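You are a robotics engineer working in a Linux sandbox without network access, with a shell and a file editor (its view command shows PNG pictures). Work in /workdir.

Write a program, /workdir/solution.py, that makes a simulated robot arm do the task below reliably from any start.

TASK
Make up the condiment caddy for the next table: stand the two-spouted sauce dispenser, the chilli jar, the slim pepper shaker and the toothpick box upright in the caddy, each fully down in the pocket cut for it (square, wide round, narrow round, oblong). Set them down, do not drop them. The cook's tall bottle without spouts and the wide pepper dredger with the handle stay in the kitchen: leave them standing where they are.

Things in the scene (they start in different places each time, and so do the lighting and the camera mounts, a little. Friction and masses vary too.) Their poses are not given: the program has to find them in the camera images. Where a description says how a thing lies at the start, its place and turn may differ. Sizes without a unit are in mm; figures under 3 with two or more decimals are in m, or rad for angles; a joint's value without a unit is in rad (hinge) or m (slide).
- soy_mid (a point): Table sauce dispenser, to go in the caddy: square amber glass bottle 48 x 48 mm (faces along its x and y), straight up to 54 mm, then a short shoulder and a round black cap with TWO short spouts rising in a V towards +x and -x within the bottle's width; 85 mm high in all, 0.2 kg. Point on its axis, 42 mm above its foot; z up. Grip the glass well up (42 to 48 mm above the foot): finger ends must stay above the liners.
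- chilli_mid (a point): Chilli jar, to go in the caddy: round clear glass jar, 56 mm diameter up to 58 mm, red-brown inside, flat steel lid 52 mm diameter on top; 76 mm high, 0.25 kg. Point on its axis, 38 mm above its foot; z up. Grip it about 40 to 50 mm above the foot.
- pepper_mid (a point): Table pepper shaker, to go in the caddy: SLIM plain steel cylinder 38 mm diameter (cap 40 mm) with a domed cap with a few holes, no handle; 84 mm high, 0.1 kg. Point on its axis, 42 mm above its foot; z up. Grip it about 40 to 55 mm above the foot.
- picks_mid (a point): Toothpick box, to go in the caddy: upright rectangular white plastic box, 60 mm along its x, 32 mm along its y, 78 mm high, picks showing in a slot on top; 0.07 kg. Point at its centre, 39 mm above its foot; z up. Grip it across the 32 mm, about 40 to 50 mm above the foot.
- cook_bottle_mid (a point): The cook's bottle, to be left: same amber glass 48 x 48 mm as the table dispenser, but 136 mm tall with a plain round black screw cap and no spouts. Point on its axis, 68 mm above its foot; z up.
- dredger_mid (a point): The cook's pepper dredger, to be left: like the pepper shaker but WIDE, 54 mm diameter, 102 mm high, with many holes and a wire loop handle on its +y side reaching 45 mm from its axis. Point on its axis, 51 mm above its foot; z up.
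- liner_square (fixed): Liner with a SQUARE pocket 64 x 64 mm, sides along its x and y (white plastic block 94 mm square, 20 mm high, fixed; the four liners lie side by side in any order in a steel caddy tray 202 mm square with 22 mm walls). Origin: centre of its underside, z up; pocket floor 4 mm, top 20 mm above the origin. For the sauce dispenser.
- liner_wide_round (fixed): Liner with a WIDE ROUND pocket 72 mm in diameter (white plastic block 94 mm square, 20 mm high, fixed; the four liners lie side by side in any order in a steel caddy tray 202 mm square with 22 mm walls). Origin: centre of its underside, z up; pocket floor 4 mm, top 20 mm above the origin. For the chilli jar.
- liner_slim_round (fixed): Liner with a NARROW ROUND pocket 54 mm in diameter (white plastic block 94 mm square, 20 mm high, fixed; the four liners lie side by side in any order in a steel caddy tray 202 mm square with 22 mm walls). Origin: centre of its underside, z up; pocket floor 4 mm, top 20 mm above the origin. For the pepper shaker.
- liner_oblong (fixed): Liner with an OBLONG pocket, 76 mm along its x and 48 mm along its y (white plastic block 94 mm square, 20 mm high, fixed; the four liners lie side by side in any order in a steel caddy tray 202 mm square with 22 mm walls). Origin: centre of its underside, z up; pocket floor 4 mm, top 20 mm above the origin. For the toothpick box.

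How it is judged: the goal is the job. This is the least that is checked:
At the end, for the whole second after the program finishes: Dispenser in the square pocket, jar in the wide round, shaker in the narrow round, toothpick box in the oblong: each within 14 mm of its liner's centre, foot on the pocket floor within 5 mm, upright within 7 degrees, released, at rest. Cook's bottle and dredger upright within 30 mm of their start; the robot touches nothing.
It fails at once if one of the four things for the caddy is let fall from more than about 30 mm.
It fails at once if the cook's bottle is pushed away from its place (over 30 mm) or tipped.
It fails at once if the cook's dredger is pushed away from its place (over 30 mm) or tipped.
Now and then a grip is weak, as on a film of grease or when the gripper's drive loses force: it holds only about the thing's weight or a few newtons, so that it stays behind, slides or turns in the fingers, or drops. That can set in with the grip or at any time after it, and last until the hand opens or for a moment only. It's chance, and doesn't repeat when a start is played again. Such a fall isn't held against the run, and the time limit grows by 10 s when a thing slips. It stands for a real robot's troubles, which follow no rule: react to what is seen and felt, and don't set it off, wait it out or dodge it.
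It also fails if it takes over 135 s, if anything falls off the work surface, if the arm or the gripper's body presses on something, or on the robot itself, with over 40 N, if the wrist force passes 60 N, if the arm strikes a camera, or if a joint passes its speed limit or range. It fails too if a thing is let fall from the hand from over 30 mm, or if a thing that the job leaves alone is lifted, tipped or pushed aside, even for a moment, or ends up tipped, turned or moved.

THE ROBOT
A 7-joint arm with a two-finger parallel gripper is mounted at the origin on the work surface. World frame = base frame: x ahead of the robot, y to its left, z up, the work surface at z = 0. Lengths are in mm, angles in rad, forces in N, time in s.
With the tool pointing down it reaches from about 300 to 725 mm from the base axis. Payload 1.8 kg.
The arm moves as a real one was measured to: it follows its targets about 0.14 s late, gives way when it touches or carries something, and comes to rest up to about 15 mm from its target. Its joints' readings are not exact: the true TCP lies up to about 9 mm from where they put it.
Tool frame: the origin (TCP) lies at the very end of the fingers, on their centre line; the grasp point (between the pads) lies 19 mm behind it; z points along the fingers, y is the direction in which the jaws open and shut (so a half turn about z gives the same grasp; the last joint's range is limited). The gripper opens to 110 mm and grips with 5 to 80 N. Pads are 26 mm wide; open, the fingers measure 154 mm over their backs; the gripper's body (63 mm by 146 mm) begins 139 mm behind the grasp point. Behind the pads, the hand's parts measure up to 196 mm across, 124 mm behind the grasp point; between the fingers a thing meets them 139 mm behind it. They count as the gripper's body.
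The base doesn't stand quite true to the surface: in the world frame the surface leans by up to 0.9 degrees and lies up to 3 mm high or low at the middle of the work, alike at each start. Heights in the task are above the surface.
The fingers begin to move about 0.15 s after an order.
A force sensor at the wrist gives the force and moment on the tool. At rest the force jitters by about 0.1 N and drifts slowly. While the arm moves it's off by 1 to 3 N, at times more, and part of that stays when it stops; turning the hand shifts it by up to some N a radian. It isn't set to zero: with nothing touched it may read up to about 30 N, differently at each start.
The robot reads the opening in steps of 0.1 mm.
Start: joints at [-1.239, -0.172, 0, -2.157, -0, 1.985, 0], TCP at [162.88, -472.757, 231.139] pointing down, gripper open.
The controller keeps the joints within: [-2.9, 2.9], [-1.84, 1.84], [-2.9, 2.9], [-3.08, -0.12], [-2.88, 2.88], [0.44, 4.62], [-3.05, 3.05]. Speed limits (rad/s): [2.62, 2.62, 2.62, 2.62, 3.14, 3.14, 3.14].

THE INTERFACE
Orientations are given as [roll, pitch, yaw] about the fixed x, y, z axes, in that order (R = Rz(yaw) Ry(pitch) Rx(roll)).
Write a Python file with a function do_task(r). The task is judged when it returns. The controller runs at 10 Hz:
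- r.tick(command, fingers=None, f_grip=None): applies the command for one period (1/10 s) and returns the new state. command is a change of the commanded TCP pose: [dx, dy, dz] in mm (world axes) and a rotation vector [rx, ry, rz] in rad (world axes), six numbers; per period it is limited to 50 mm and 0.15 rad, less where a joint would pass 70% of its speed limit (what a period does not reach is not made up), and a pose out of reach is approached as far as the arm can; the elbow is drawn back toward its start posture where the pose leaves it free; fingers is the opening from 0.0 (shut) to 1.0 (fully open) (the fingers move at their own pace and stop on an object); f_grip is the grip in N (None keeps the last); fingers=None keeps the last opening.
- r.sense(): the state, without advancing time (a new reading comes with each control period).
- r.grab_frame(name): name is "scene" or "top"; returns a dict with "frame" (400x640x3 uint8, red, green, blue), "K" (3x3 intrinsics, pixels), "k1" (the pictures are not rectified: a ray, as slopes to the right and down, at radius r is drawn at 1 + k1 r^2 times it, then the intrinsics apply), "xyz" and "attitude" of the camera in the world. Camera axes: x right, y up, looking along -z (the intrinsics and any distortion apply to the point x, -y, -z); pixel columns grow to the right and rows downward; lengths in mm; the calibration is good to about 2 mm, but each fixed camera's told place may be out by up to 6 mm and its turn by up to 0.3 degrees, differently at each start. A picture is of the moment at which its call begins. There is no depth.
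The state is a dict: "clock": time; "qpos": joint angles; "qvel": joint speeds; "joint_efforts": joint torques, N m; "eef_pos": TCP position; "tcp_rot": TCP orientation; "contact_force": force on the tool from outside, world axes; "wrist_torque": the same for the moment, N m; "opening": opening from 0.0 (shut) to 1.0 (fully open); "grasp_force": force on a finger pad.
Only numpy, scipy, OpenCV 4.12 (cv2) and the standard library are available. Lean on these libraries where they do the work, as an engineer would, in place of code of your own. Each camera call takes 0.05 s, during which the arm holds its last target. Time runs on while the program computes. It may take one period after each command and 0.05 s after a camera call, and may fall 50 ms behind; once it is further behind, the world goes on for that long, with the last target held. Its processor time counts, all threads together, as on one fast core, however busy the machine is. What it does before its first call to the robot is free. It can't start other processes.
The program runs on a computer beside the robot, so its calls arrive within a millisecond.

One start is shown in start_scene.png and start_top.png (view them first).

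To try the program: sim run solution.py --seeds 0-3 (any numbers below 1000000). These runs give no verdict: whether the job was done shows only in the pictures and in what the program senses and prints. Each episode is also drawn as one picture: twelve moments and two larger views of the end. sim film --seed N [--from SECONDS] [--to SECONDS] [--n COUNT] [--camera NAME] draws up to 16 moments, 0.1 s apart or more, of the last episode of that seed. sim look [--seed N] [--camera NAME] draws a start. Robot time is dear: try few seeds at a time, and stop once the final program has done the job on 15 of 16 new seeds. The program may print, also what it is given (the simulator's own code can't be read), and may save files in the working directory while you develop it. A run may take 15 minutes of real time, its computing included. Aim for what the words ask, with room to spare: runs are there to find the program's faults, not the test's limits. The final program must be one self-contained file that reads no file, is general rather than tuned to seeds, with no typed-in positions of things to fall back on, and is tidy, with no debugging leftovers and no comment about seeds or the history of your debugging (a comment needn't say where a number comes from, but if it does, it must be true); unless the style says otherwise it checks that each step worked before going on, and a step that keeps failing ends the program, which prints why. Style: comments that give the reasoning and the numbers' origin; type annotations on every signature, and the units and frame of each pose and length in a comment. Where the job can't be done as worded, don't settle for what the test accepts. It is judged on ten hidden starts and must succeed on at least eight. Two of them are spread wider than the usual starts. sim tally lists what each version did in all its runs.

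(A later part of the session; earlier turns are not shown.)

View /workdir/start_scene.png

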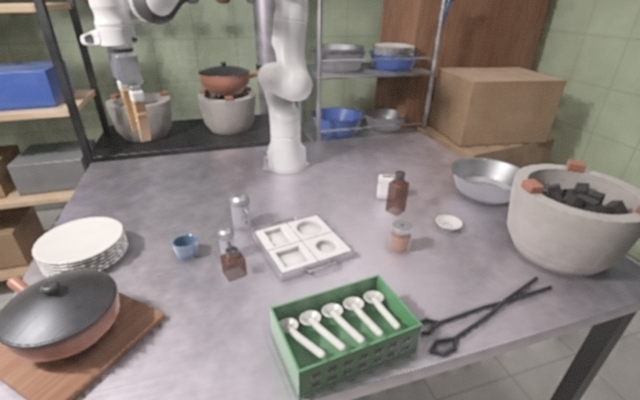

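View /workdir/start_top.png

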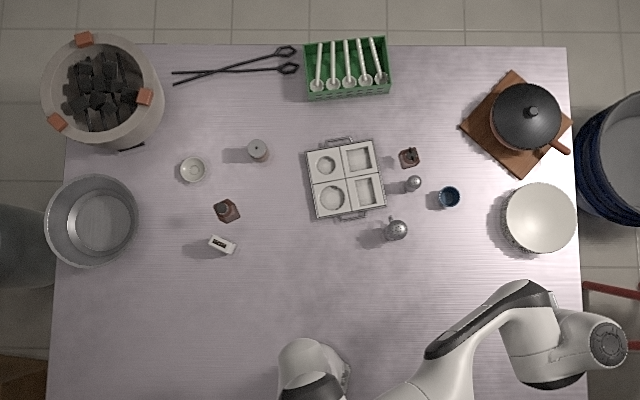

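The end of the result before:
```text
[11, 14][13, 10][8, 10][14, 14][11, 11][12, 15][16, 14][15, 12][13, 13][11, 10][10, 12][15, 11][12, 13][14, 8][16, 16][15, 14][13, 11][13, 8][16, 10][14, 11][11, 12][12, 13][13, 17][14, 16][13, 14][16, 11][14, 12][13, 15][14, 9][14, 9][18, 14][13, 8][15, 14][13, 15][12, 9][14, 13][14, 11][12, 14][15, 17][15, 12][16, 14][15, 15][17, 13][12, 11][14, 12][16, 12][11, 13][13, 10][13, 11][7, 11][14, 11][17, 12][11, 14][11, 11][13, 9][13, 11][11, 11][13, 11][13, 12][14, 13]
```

```bash
cd /workdir; cat > p2.py <<'E'


# ------------------------------------------------------------------------------- calibration

# Modified Denavit-Hartenberg rows (a mm, d mm, alpha rad) of this type of 7-joint arm.
ARM_LINKS = ((0, 333, 0), (0, 0, -np.pi / 2), (0, 316, np.pi / 2), (82.5, 0, np.pi / 2),
             (-82.5, 384, -np.pi / 2), (0, 0, np.pi / 2), (88, 0, np.pi / 2))


def jacobian(joints: Array, tcp: Array) -> Array:
    """Motion of the TCP (mm, world) per rad of each joint, 3 x 7."""
    R, origin, columns = np.eye(3), np.zeros(3), []
    for (a, d, alpha), angle in zip(ARM_LINKS, joints):
        origin = origin + a * R[:, 0]
        R = R @ Rotation.from_euler("x", alpha).as_matrix() @ turn(angle)
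        origin = origin + d * R[:, 2]
        columns.append(np.cross(R[:, 2], tcp - origin))
    return np.array(columns).T


class Calibration:
    """The errors of both cameras' poses, of the joint readings and of the table's plane.

    Together they exceed the 8 mm of play in a pocket, so they are fitted at each start to
    things seen by both cameras and to sightings of the finger tips.
    """
    # One standard deviation of each unknown, about half the limit given for it: camera place
    # (mm) and turn (rad) twice, seven joints (rad), the table's height (mm) and two slopes.
    SPREAD = np.array(([3.0] * 3 + [0.0025] * 3) * 2 + [0.004] * 7 + [2.0, 0.008, 0.008])
    TABLE_PIVOT = np.array([500.0, 0.0])  # middle of the arm's working range, mm

    def __init__(self, told: dict[str, Camera]) -> None:
        self.told = told
        self.landmarks: list[tuple[float, Array, Array]] = []  # height mm, top and scene pixels
        self.sightings: list[tuple[str, Array, Array, Array]] = []  # camera, TCP, Jacobian, pixel
        self.adopt(np.zeros(len(self.SPREAD)))

    def adopt(self, unknowns: Array) -> None:
        """Take these values, given in standard deviations."""
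        self.unknowns, errors = unknowns, unknowns * self.SPREAD
        self.cameras = {"top": self.told["top"].nudged(errors[:6]),
                        "scene": self.told["scene"].nudged(errors[6:12])}
        self.joint_errors, self.table = errors[12:19], errors[19:]

    def on_table(self, xy: Array, height: float = 0.0) -> Array:
        """World point(s) (mm) `height` above the table at `xy`."""
        z = self.table[0] + (xy - self.TABLE_PIVOT) @ self.table[1:] + height
        return np.concatenate([xy, np.asarray(z)[..., None]], -1)

    def from_top(self, pixels: Array, height: float) -> Array:
        """World point(s) (mm) `height` above the table that the top camera sees at `pixels`."""
        camera = self.cameras["top"]
        slope = (pixels - camera.K[:2, 2]) / np.diag(camera.K)[:2]
        slope = slope / (1 + camera.k1 * np.sum(slope ** 2, -1, keepdims=True))
        ray = np.concatenate([slope * [1, -1], -np.ones_like(slope[..., :1])], -1) @ camera.R.T
        above = camera.xyz[2] - self.on_table(camera.xyz[:2], height)[2]
        return camera.xyz + ray * (above / (ray[..., :2] @ self.table[1:] - ray[..., 2]))[..., None]

    def misfits(self, unknowns: Array) -> Array:
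        """Pixel errors of all observations under these values."""
        self.adopt(unknowns)
        rows = [self.cameras["scene"].project(self.from_top(top, height)) - scene
                for height, top, scene in self.landmarks]
        rows += [self.cameras[name].project(tcp + J @ self.joint_errors) - pixel
                 for name, tcp, J, pixel in self.sightings]
        return np.array(rows)

    def solve(self) -> None:
        """Fit the unknowns; a wrong observation loses its weight through the Cauchy loss."""
        def residuals(unknowns: Array) -> Array:
            error = self.misfits(unknowns).ravel() / 0.4  # matches are good to about 0.4 pixel
            return np.r_[np.sign(error) * 2 * np.sqrt(np.log1p((error / 2) ** 2)), unknowns]

        start = optimize.least_squares(lambda u: np.r_[self.misfits(u).ravel(), u], self.unknowns).x
        self.adopt(optimize.least_squares(residuals, start, xtol=1e-4).x)


# ------------------------------------------------------------------------------------ vision

REACH = (270.0, 770.0)  # distance from the base axis within which things are looked for, mm
TILE = 80.0  # side of a patch of table over which one template serves, mm


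class Eyes:
    """Finds things on the table in the latest pair of pictures."""

    def __init__(self, robot: Any) -> None:
        self.robot = robot
        frames = {name: robot.grab_frame(name) for name in ("top", "scene")}
        self.calibration = Calibration({
            name: Camera(f["K"], f["k1"], f["xyz"], Rotation.from_euler("xyz", f["attitude"]).as_matrix())
            for name, f in frames.items()})
        self.cues: dict[str, Array] = {}
        self.blurred = np.empty(0)

    def photograph(self, name: str, count: int) -> Array:
        """Feature picture of the mean of `count` frames, which takes out most of the noise."""
        frames = [self.robot.grab_frame(name)["frame"] for _ in range(count)]
        return features(np.mean(frames, 0, dtype=np.float32))

    def look(self) -> None:
        """Take new pictures with both cameras."""
        self.cues = {name: self.photograph(name, 4) for name in ("top", "scene")}
        self.blurred = cv2.GaussianBlur(self.cues["top"], (0, 0), 0.6 * ZOOM)

    def template(self, name: str, shape: Shape, pose: Array, spacing: float = 1.0) -> Template:
        """Template of `shape` at `pose` for the camera `name`."""
        return make_template(self.calibration.cameras[name], shape, turn(pose[2]),
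                             self.calibration.on_table(pose[:2]), spacing)

    def shifts(self, name: str, shape: Shape, pose: Array, offsets: Array) -> Array:
        """Pixel shifts of `shape` when it is moved from `pose` by `offsets` (N x 2, mm)."""
        points = self.calibration.on_table(pose[:2] + np.vstack([[0, 0], offsets]), 0.6 * shape.height)
        pixels = self.calibration.cameras[name].project(points)
        return pixels[1:] - pixels[0]

    def refine(self, shape: Shape, pose: Array) -> tuple[Array, float]:
        """Best pose near `pose` in the top picture, and its score."""
        turn_per_mm = 1.5 / shape.radius  # steps of turn move the corners about as far as steps of place
        score = 0.0
        for step in (2.0, 1.0, 0.4):
            offsets = square_grid(3 * step, step)
            shifts = self.shifts("top", shape, pose, offsets)
            yaws = pose[2] + turn_per_mm * step * (np.arange(-2, 3) if shape.period else np.zeros(1))
            table = np.array([self.template("top", shape, np.r_[pose[:2], yaw]).scores(self.cues["top"], shifts)
                              for yaw in yaws])
            i, j = np.unravel_index(table.argmax(), table.shape)
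            pose, score = np.r_[pose[:2] + offsets[j], yaws[i]], float(table[i, j])
        return pose, score

    def side_match(self, shape: Shape, pose: Array, slack: float) -> tuple[Array, float]:
        """Best shift within `slack` (pixels) of `shape` at `pose` in the scene picture, and its score."""
        return best_shift(self.template("scene", shape, pose), self.cues["scene"], slack)

    def candidates(self, shape: Shape, count: int, step: float = 4.0) -> list[tuple[Array, float]]:
        """The `count` best separate poses of `shape` within reach in the top picture, with scores."""
        offsets = square_grid((TILE - step) / 2, step)
        turns = max(1, int(shape.period * shape.radius / (2.2 * step)))
        found = []
        for centre in square_grid(800, TILE):
            if centre[0] < 200 or not REACH[0] - TILE / 2 < np.hypot(*centre) < REACH[1] + TILE / 2:
                continue
            shifts = self.shifts("top", shape, centre, offsets)
            for yaw in np.arange(turns) * shape.period / turns:
                template = self.template("top", shape, np.r_[centre, yaw], 1 + shape.radius / 25)
                scores = template.scores(self.blurred, shifts)
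                found.append((scores.max(), *(centre + offsets[scores.argmax()]), yaw))
        peaks: list[Array] = []
        for _, *pose in sorted(found, reverse=True):
            if (len(peaks) < count and REACH[0] < np.hypot(*pose[:2]) < REACH[1]
                    and all(np.hypot(*(pose - peak)[:2]) > 20 for peak in peaks)):
                peaks.append(np.array(pose))
        return [self.refine(shape, peak) for peak in peaks]

    def add_landmark(self, point: Array, height: float, shift: Array) -> None:
        """Note that `point` (xy mm, `height` above the table) shows `shift` pixels off in the scene picture."""
        cameras, point = self.calibration.cameras, self.calibration.on_table(point, height)
        self.calibration.landmarks.append(
            (height, cameras["top"].project(point), cameras["scene"].project(point) + shift))

    def find_pockets(self) -> tuple[Array, dict[str, Array]]:
        """Pose of the caddy, and of the pocket for each item."""
        pose, score = max(self.candidates(CADDY, 2, step=5.0), key=lambda found: found[1])
        if score < 0.3:
            raise Failure("the caddy is not to be seen")
        spots = pose[:2] + (QUARTERS @ turn(pose[2]).T)[:, :2]
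        fits = {}
        for (name, rim), (i, spot) in itertools.product(POCKETS.items(), enumerate(spots)):
            trials = [np.r_[spot, pose[2] + yaw] for yaw in (0, np.pi / 2)]
            fits[name, i] = max(((best_shift(self.template("top", Shape(rims=[rim]), p), self.cues["top"], 0.5)[1], p)
                                 for p in trials), key=lambda fit: fit[0])
        order = max(itertools.permutations(range(4)),
                    key=lambda order: sum(fits[key][0] for key in zip(POCKETS, order)))
        return pose, {name: fits[name, i][1] for name, i in zip(POCKETS, order)}

    def find_things(self, names: list[str], taken: list[tuple[Array, float]]) -> dict[str, Array]:
        """Poses of the named things, outside the circles `taken` (centre, radius; mm).

        A shape also fits the wrong things a little (the shaker fits the dredger's dome), so the
        best matches claim their places first and leave the others only what remains.
        """
        ranked = []
        for name in names:
            for pose, score in self.candidates(SHAPES[name], 10):
                ranked.append((score + 0.7 * self.side_match(SHAPES[name], pose, 1.5)[1], name, pose))
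        things, taken = {}, list(taken)
        self.ranked = ranked
        for score, name, pose in sorted(ranked, key=lambda entry: -entry[0]):
            if name not in things and all(np.hypot(*(pose[:2] - centre[:2])) > radius + 16 for centre, radius in taken):
                things[name] = pose
                taken.append((pose, 30.0))
        return things


def best_shift(template: Template, cues: Array, slack: float) -> tuple[Array, float]:
    """Shift (pixels) within about `slack` at which `template` matches best, and the score there."""
    shifts = square_grid(slack, 0.5)
    shifts = shifts[template.scores(cues, shifts).argmax()] + square_grid(0.4, 0.1)
    scores = template.scores(cues, shifts)
    return shifts[scores.argmax()], float(scores.max())
E
cat > tv.py <<'E'
import sys,time,pickle,numpy as np,cv2,importlib
from com import load
import v as V
from multiprocessing import Pool
def allsets(): return [load(i) for i in range(12)]+pickle.load(open('data/looks.pkl','rb'))
class Fake:
    def __init__(s,d):s.d=d
    def grab_frame(s,n):return s.d[n]
def run(d):
    t=time.process_time();e=V.Eyes(Fake(d));e.look()
    c,P=e.find_pockets();t1=time.process_time()-t
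    sh,sc=e.side_match(V.CADDY,c,9);e.add_landmark(c[:2],22,sh);e.calibration.solve()
    c,cs=e.refine(V.CADDY,c)
    T=e.find_things(list(V.SHAPES),[(p,50) for p in P.values()])
    txt=f'{t1:.1f} {time.process_time()-t:.1f}s caddy {cs:.2f} {sc:.2f} {np.round(sh,1)} '
    for n in V.SHAPES:
        if n not in T: txt+=n+' NONE ';continue
        s=[a for a,m,p in e.ranked if p is T[n]][0]
        free=max([a for a,m,p in e.ranked if m==n and all(np.hypot(*(p-q)[:2])>46 for q in T.values()) and all(np.hypot(*(p-q)[:2])>66 for q in P.values())],default=0)
        rival=max([a for a,m,p in e.ranked if m!=n and np.hypot(*(p-T[n])[:2])<46],default=0)
        txt+=f'{n[:4]} {s:.2f}/{free:.2f}/{rival:.2f}{"!" if s-max(free,rival)<.12 else " "} '
    ims=[]
    for cam,(x0,y0) in(('top',(110,80)),('scene',(100,140))):
        a=d[cam]['frame'][y0:y0+210,x0:x0+420];a=cv2.resize(np.clip(a*130/np.median(a),0,255),None,fx=2,fy=2,interpolation=cv2.INTER_CUBIC).clip(0,255).astype(np.uint8)
        for n,sp,p in [(n,V.SHAPES[n],p) for n,p in T.items()]+[(n,V.Shape(rims=[V.POCKETS[n]]),p) for n,p in P.items()]:
            tp=e.template(cam,sp,p,2);px=(tp.pixels[np.abs(tp.weights[:,:2]).sum(1)>0]-[x0,y0]+.5)*2
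            for u in px: cv2.circle(a,tuple(u.astype(int)),0,(255,255,0))
            if cam=='top':cv2.putText(a,n[:4],tuple((px.max(0)-[15,0]).astype(int)),0,.45,(255,0,0))
        ims.append(a)
    return txt,np.hstack(ims),(c,P,T,e.calibration)
if __name__=='__main__':
    D=allsets();idx=eval(sys.argv[1])
    R=Pool(4).map(run,[D[i] for i in idx])
    for i,r in zip(idx,R):print(i,r[0])
    pickle.dump({i:r for i,r in zip(idx,R)},open('data/res.pkl','wb'))
    cv2.imwrite('t.png',np.vstack([r[1] for r in R[:5]])[...,::-1])
E
export OMP_NUM_THREADS=1 OPENBLAS_NUM_THREADS=1; cat p1.py p2.py > v.py; python3 tv.py 'range(12)'
```

View /workdir/t.png

```text
0 3.4 5.9s caddy 1.15 0.51 [-1.5  2.2] soy 2.04/0.65/1.20  cook 2.00/0.66/1.67  pick 1.54/0.00/0.00  chil 1.04/0.34/0.74  pepp 0.99/0.00/0.60  dred 0.84/0.00/0.73! cup 2.10/0.40/0.67  dish 1.24/0.47/0.69  
1 3.3 5.8s caddy 1.10 0.60 [-0.2 -1.1] soy 1.97/0.62/1.30  cook 2.00/0.63/1.71  pick 1.72/0.74/0.70  chil 1.11/0.00/0.80  pepp 0.98/0.00/0.45  dred 0.95/0.00/0.86! cup 2.01/0.33/0.86  dish 0.69/0.67/0.68! 
2 3.4 5.9s caddy 1.13 0.59 [-0.4 -1.1] soy 1.89/0.64/1.14  cook 2.09/0.70/1.68  pick 1.90/0.82/0.56  chil 1.23/0.00/0.81  pepp 0.75/0.00/0.52  dred 0.80/0.38/0.75! cup 2.08/0.39/0.77  dish 1.56/0.44/0.65  
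3 3.3 5.8s caddy 1.15 0.49 [2.6 1.2] soy 2.02/0.69/1.32  cook 1.79/0.65/1.39  pick 1.32/0.68/0.61  chil 1.05/0.42/0.63  pepp 1.00/0.44/0.53  dred 0.78/0.00/0.70! cup 1.98/0.42/0.72  dish 1.22/0.60/0.87  
4 3.2 5.7s caddy 1.05 0.55 [-1.2 -2. ] soy 1.93/0.60/1.19  cook 2.03/0.56/1.83  pick 1.64/0.59/0.54  chil 0.96/0.00/0.71  pepp 1.17/0.00/0.48  dred 0.92/0.00/0.81! cup 2.10/0.35/0.78  dish 0.84/0.46/0.54  
5 3.2 5.7s caddy 1.16 0.62 [-0.2  0.6] soy 1.85/0.71/1.15  cook 1.86/0.66/1.48  pick 1.60/0.85/0.74  chil 1.08/0.00/0.91  pepp 0.78/0.00/0.45  dred 0.90/0.00/0.77  cup 2.00/0.57/0.64  dish 1.57/0.74/0.60  
6 3.2 5.7s caddy 1.02 0.47 [-0.9 -1.5] soy 1.84/0.65/1.02  cook 1.93/0.63/1.69  pick 1.51/0.48/0.72  chil 0.98/0.38/0.57  pepp 1.11/0.00/0.37  dred 0.66/0.34/0.64! cup 1.95/0.50/0.63  dish 1.35/0.51/0.62  
7 3.2 5.7s caddy 1.08 0.54 [ 0.8 -1.7] soy 1.84/0.59/1.01  cook 1.91/0.71/1.55  pick 1.80/0.57/0.00  chil 1.08/0.65/0.69  pepp 0.69/0.00/0.00  dred 0.84/0.00/0.82! cup 2.02/0.42/0.70  dish 1.15/0.52/0.69  
8 3.3 5.9s caddy 1.04 0.57 [3.1 2.7] soy 1.94/0.60/1.12  cook 2.07/0.64/1.93  pick 1.68/0.65/0.66  chil 1.06/0.49/0.61  pepp 0.84/0.00/0.51  dred 0.88/0.36/0.77! cup 2.04/0.50/0.74  dish 0.94/0.61/0.50  
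9 3.3 5.9s caddy 1.15 0.61 [-3.2 -2.4] soy 1.96/0.67/1.27  cook 2.16/0.63/1.89  pick 2.00/0.77/0.61  chil 1.04/0.00/0.68  pepp 0.76/0.00/0.62  dred 0.77/0.00/0.64  cup 1.85/0.51/0.70  dish 1.09/0.49/0.76  
10 3.3 5.9s caddy 1.13 0.50 [0.6 0.5] soy 1.64/0.65/0.98  cook 1.94/0.68/1.73  pick 1.52/0.00/0.51  chil 1.00/0.00/0.79  pepp 0.90/0.00/0.47  dred 0.92/0.00/0.82! cup 1.89/0.36/0.73  dish 0.72/0.52/0.55  
11 3.3 5.9s caddy 0.97 0.57 [-2.3  1. ] soy 2.09/0.65/1.20  cook 2.14/0.62/1.85  pick 1.90/0.58/0.74  chil 0.75/0.00/0.49  pepp 0.82/0.00/0.00  dred 0.97/0.33/0.74  cup 2.13/0.61/0.80  dish 1.07/0.53/0.56
```

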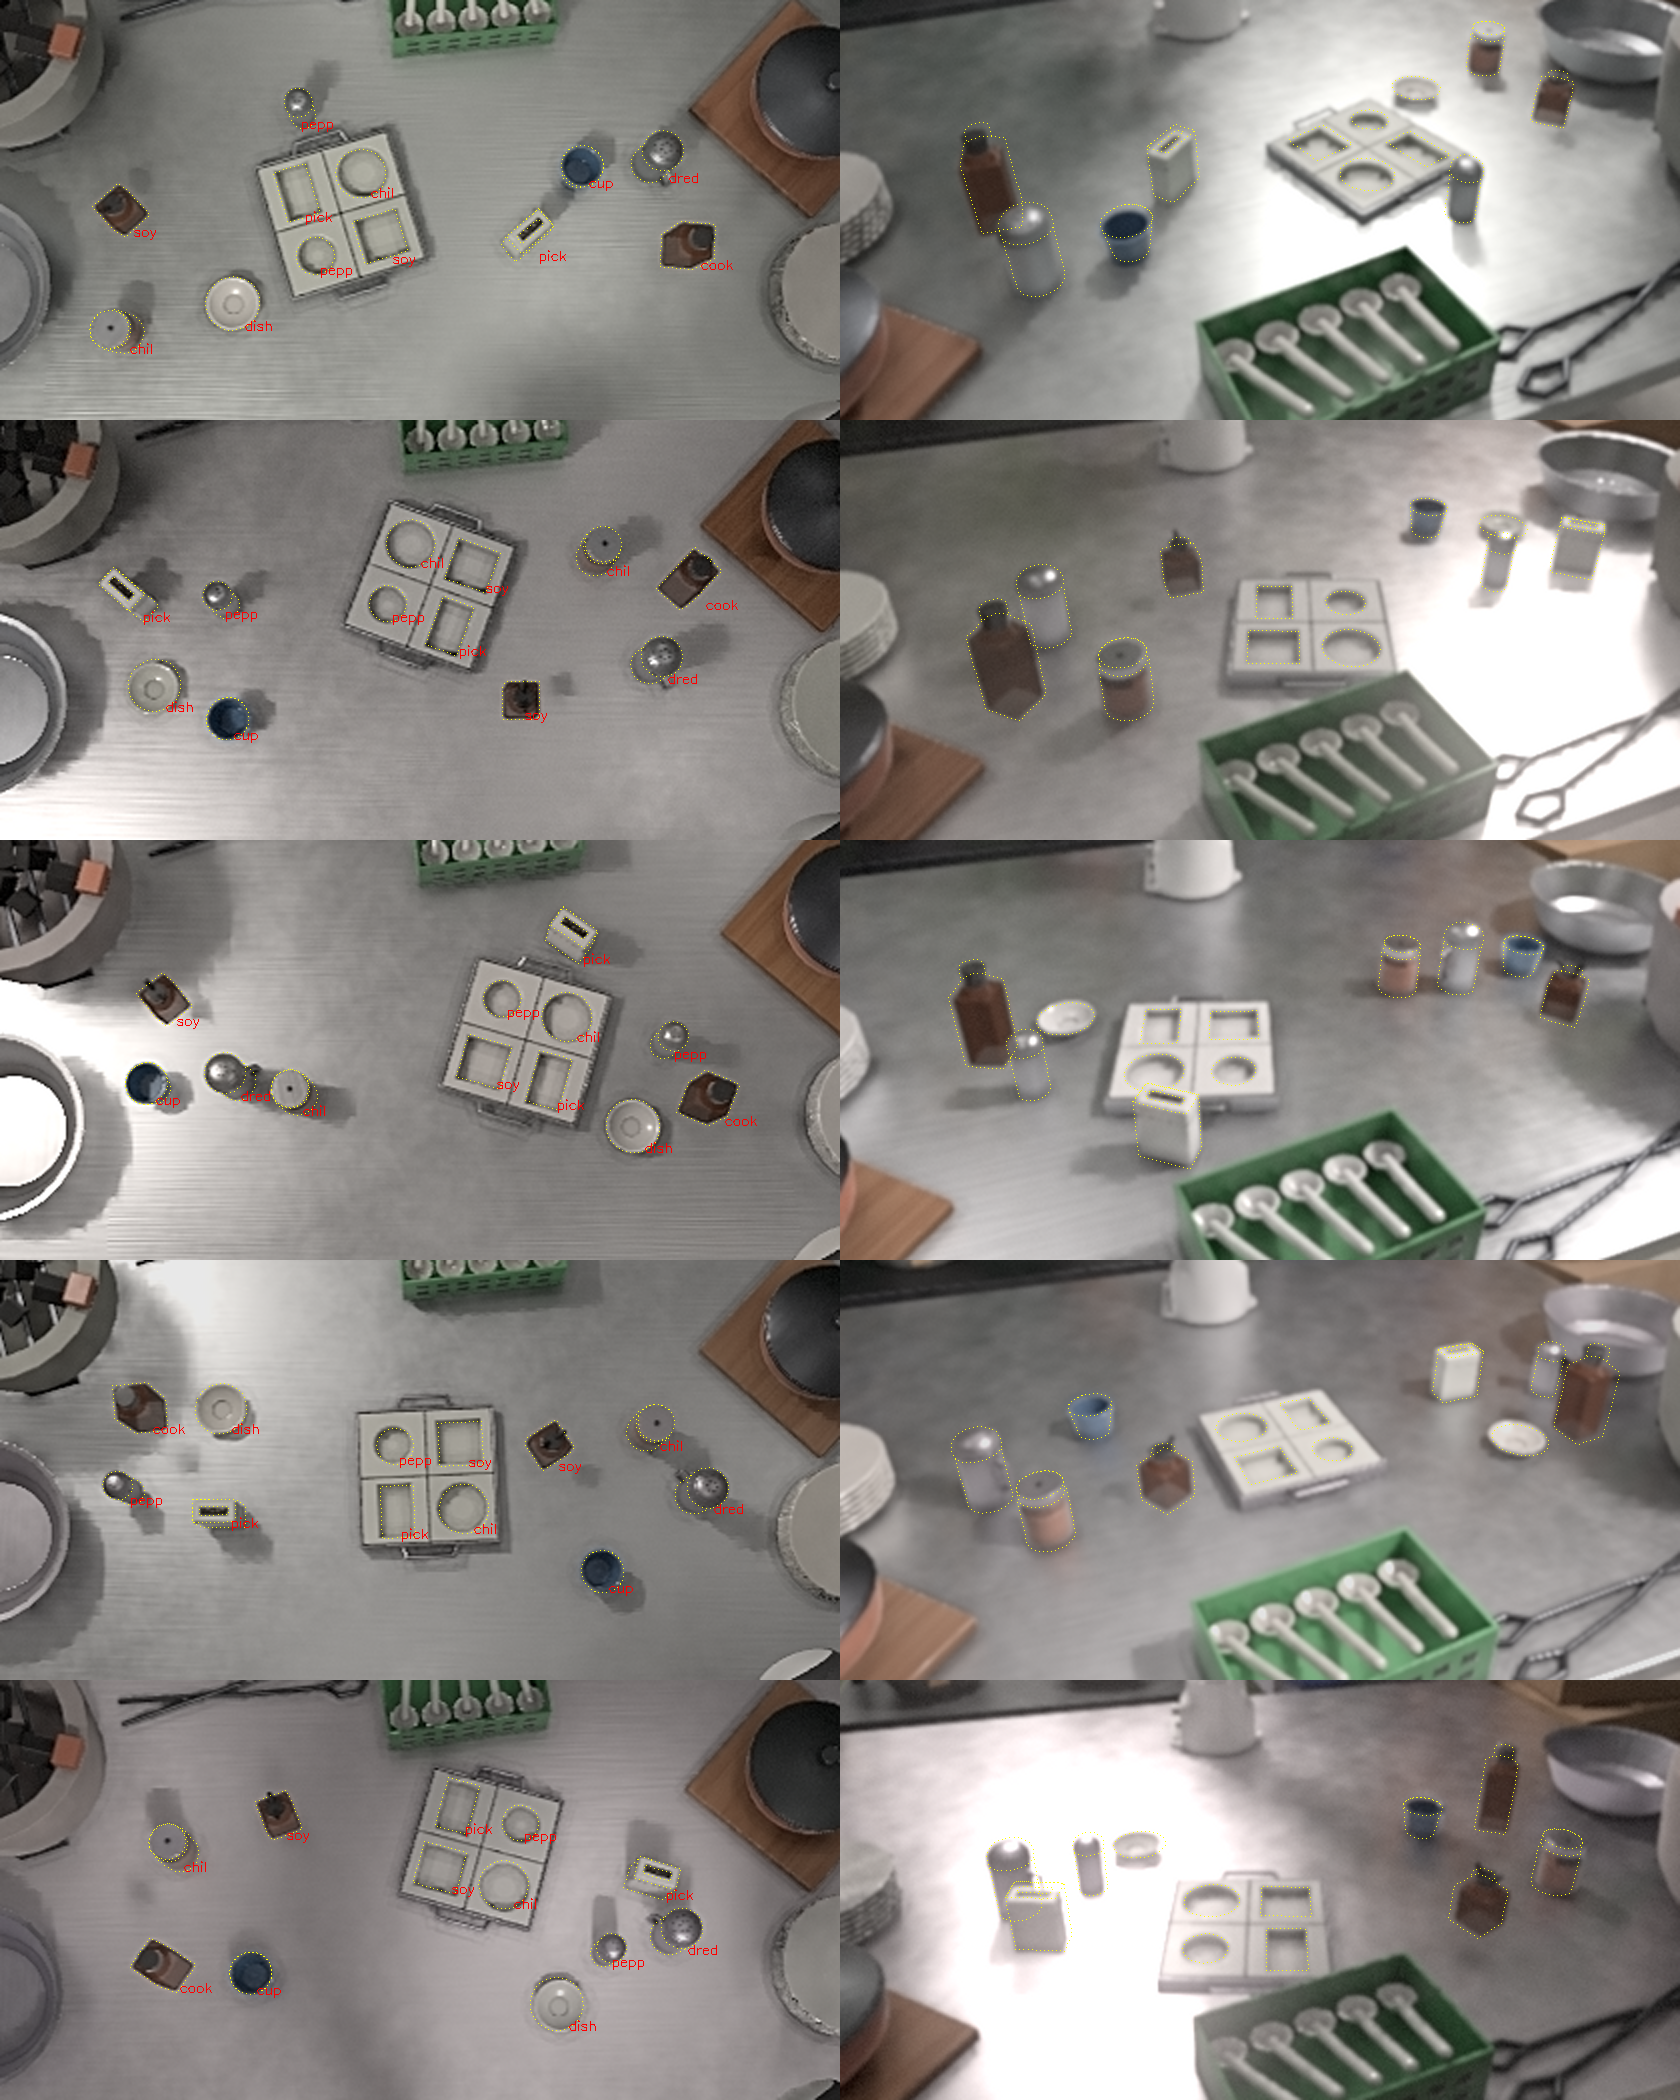

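```bash
cd /workdir; cat > tune.py <<'E'
from tv import *
from v import *
R=pickle.load(open('data/res.pkl','rb'));D=allsets()
E=[]
for i in range(12):
    e=V.Eyes(Fake(D[i]));e.look();c,P,T,cal=R[i][2];e.calibration=cal;E.append((e,dict(T,caddy=c)))
def bot(st,neck,top,cap,nd,w): return Shape([np.vstack([rect(w,w,0),rect(w,w,st),ring(nd,neck)]),np.vstack([ring(cap,neck),ring(cap,top)])],[],[],34,100,np.pi/2)
def pot(d,h,rise,cd,sk): return Shape([np.vstack([ring(cd,h-rise-sk),dome(cd,h-rise,h)]),np.vstack([ring(d,0),ring(d,h-rise)])],[],[],20,h)
M={'soy':(bot,[54,62,74,28,30,48]),'cook_bottle':(bot,[104,116,136,28,30,48]),
'pepper':(pot,[38,84,12,40,8]),'dredger':(pot,[54,102,16,56,8]),
'picks':(lambda a,b,l,w,h:Shape([np.vstack([rect(l,w,0),rect(l,w,h)])],[rect(l,w,h),rect(a,b,h)],[],34,78,np.pi),[40,12,60,32,78]),
'chilli':(lambda a,b,c,d,h:Shape([np.vstack([ring(a,b),ring(a,h)]),np.vstack([ring(c,0),ring(c,d)])],[ring(a,h)],[],28,76),[52,64,56,58,76]),
'cup':(lambda a,b,h:Shape([np.vstack([ring(a,0),ring(b,h)])],[ring(b,h)],[],31,48),[44,60,45]),
'dish':(lambda a,h,b,g:Shape([ring(a,h)],[ring(b,g)],[],39,20),[76,16,28,4]),
'caddy':(lambda p,s:Shape([],[rect(s,s,22)+q*p/96 for q in QUARTERS],[],143,30,np.pi/2),[96,94])}
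def job(n):
    f,x=M[n];x=np.array(x,float)
    def sc(x):
        s=f(*x);t=0
        for e,T in E:
            t+=best_shift(e.template('top',s,T[n]),e.cues['top'],.5)[1]+e.side_match(s,T[n],1.5)[1]
        return t/len(E)
    b=b0=sc(x)
    for st in (3,3,2,1,1):
        for k in range(len(x)):
            for d in(st,-st):
                y=x.copy();y[k]+=d;v=sc(y)
                if v>b+.001:b,x=v,y;break
    return n,x,b0,b
for r in Pool(4).map(job,list(M)):print(r)
E
export OMP_NUM_THREADS=1 OPENBLAS_NUM_THREADS=1; python3 tune.py
```

```text
('soy', array([48., 57., 71., 25., 27., 45.]), 1.2408874059716861, 1.3867843300104141)
('cook_bottle', array([100., 109., 133.,  25.,  27.,  45.]), 1.3118777498602867, 1.4586033721764882)
('pepper', array([37., 84., 15., 40.,  8.]), 1.037540437032779, 1.0471522708733876)
('dredger', array([51., 99., 16., 56.,  8.]), 0.9755368356903394, 0.9962514514724413)
('picks', array([40., 11., 57., 29., 75.]), 1.1000321159760158, 1.185958410302798)
('chilli', array([50., 61., 51., 55., 72.]), 0.8990064846972624, 0.9341222022970518)
('cup', array([37., 54., 38.]), 1.2996441051363945, 1.4246905942757924)
('dish', array([74., 20., 29.,  4.]), 1.0861944978435834, 1.1163308260341485)
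('caddy', array([98., 91.]), 1.1631539165973663, 1.3206506296992302)
```

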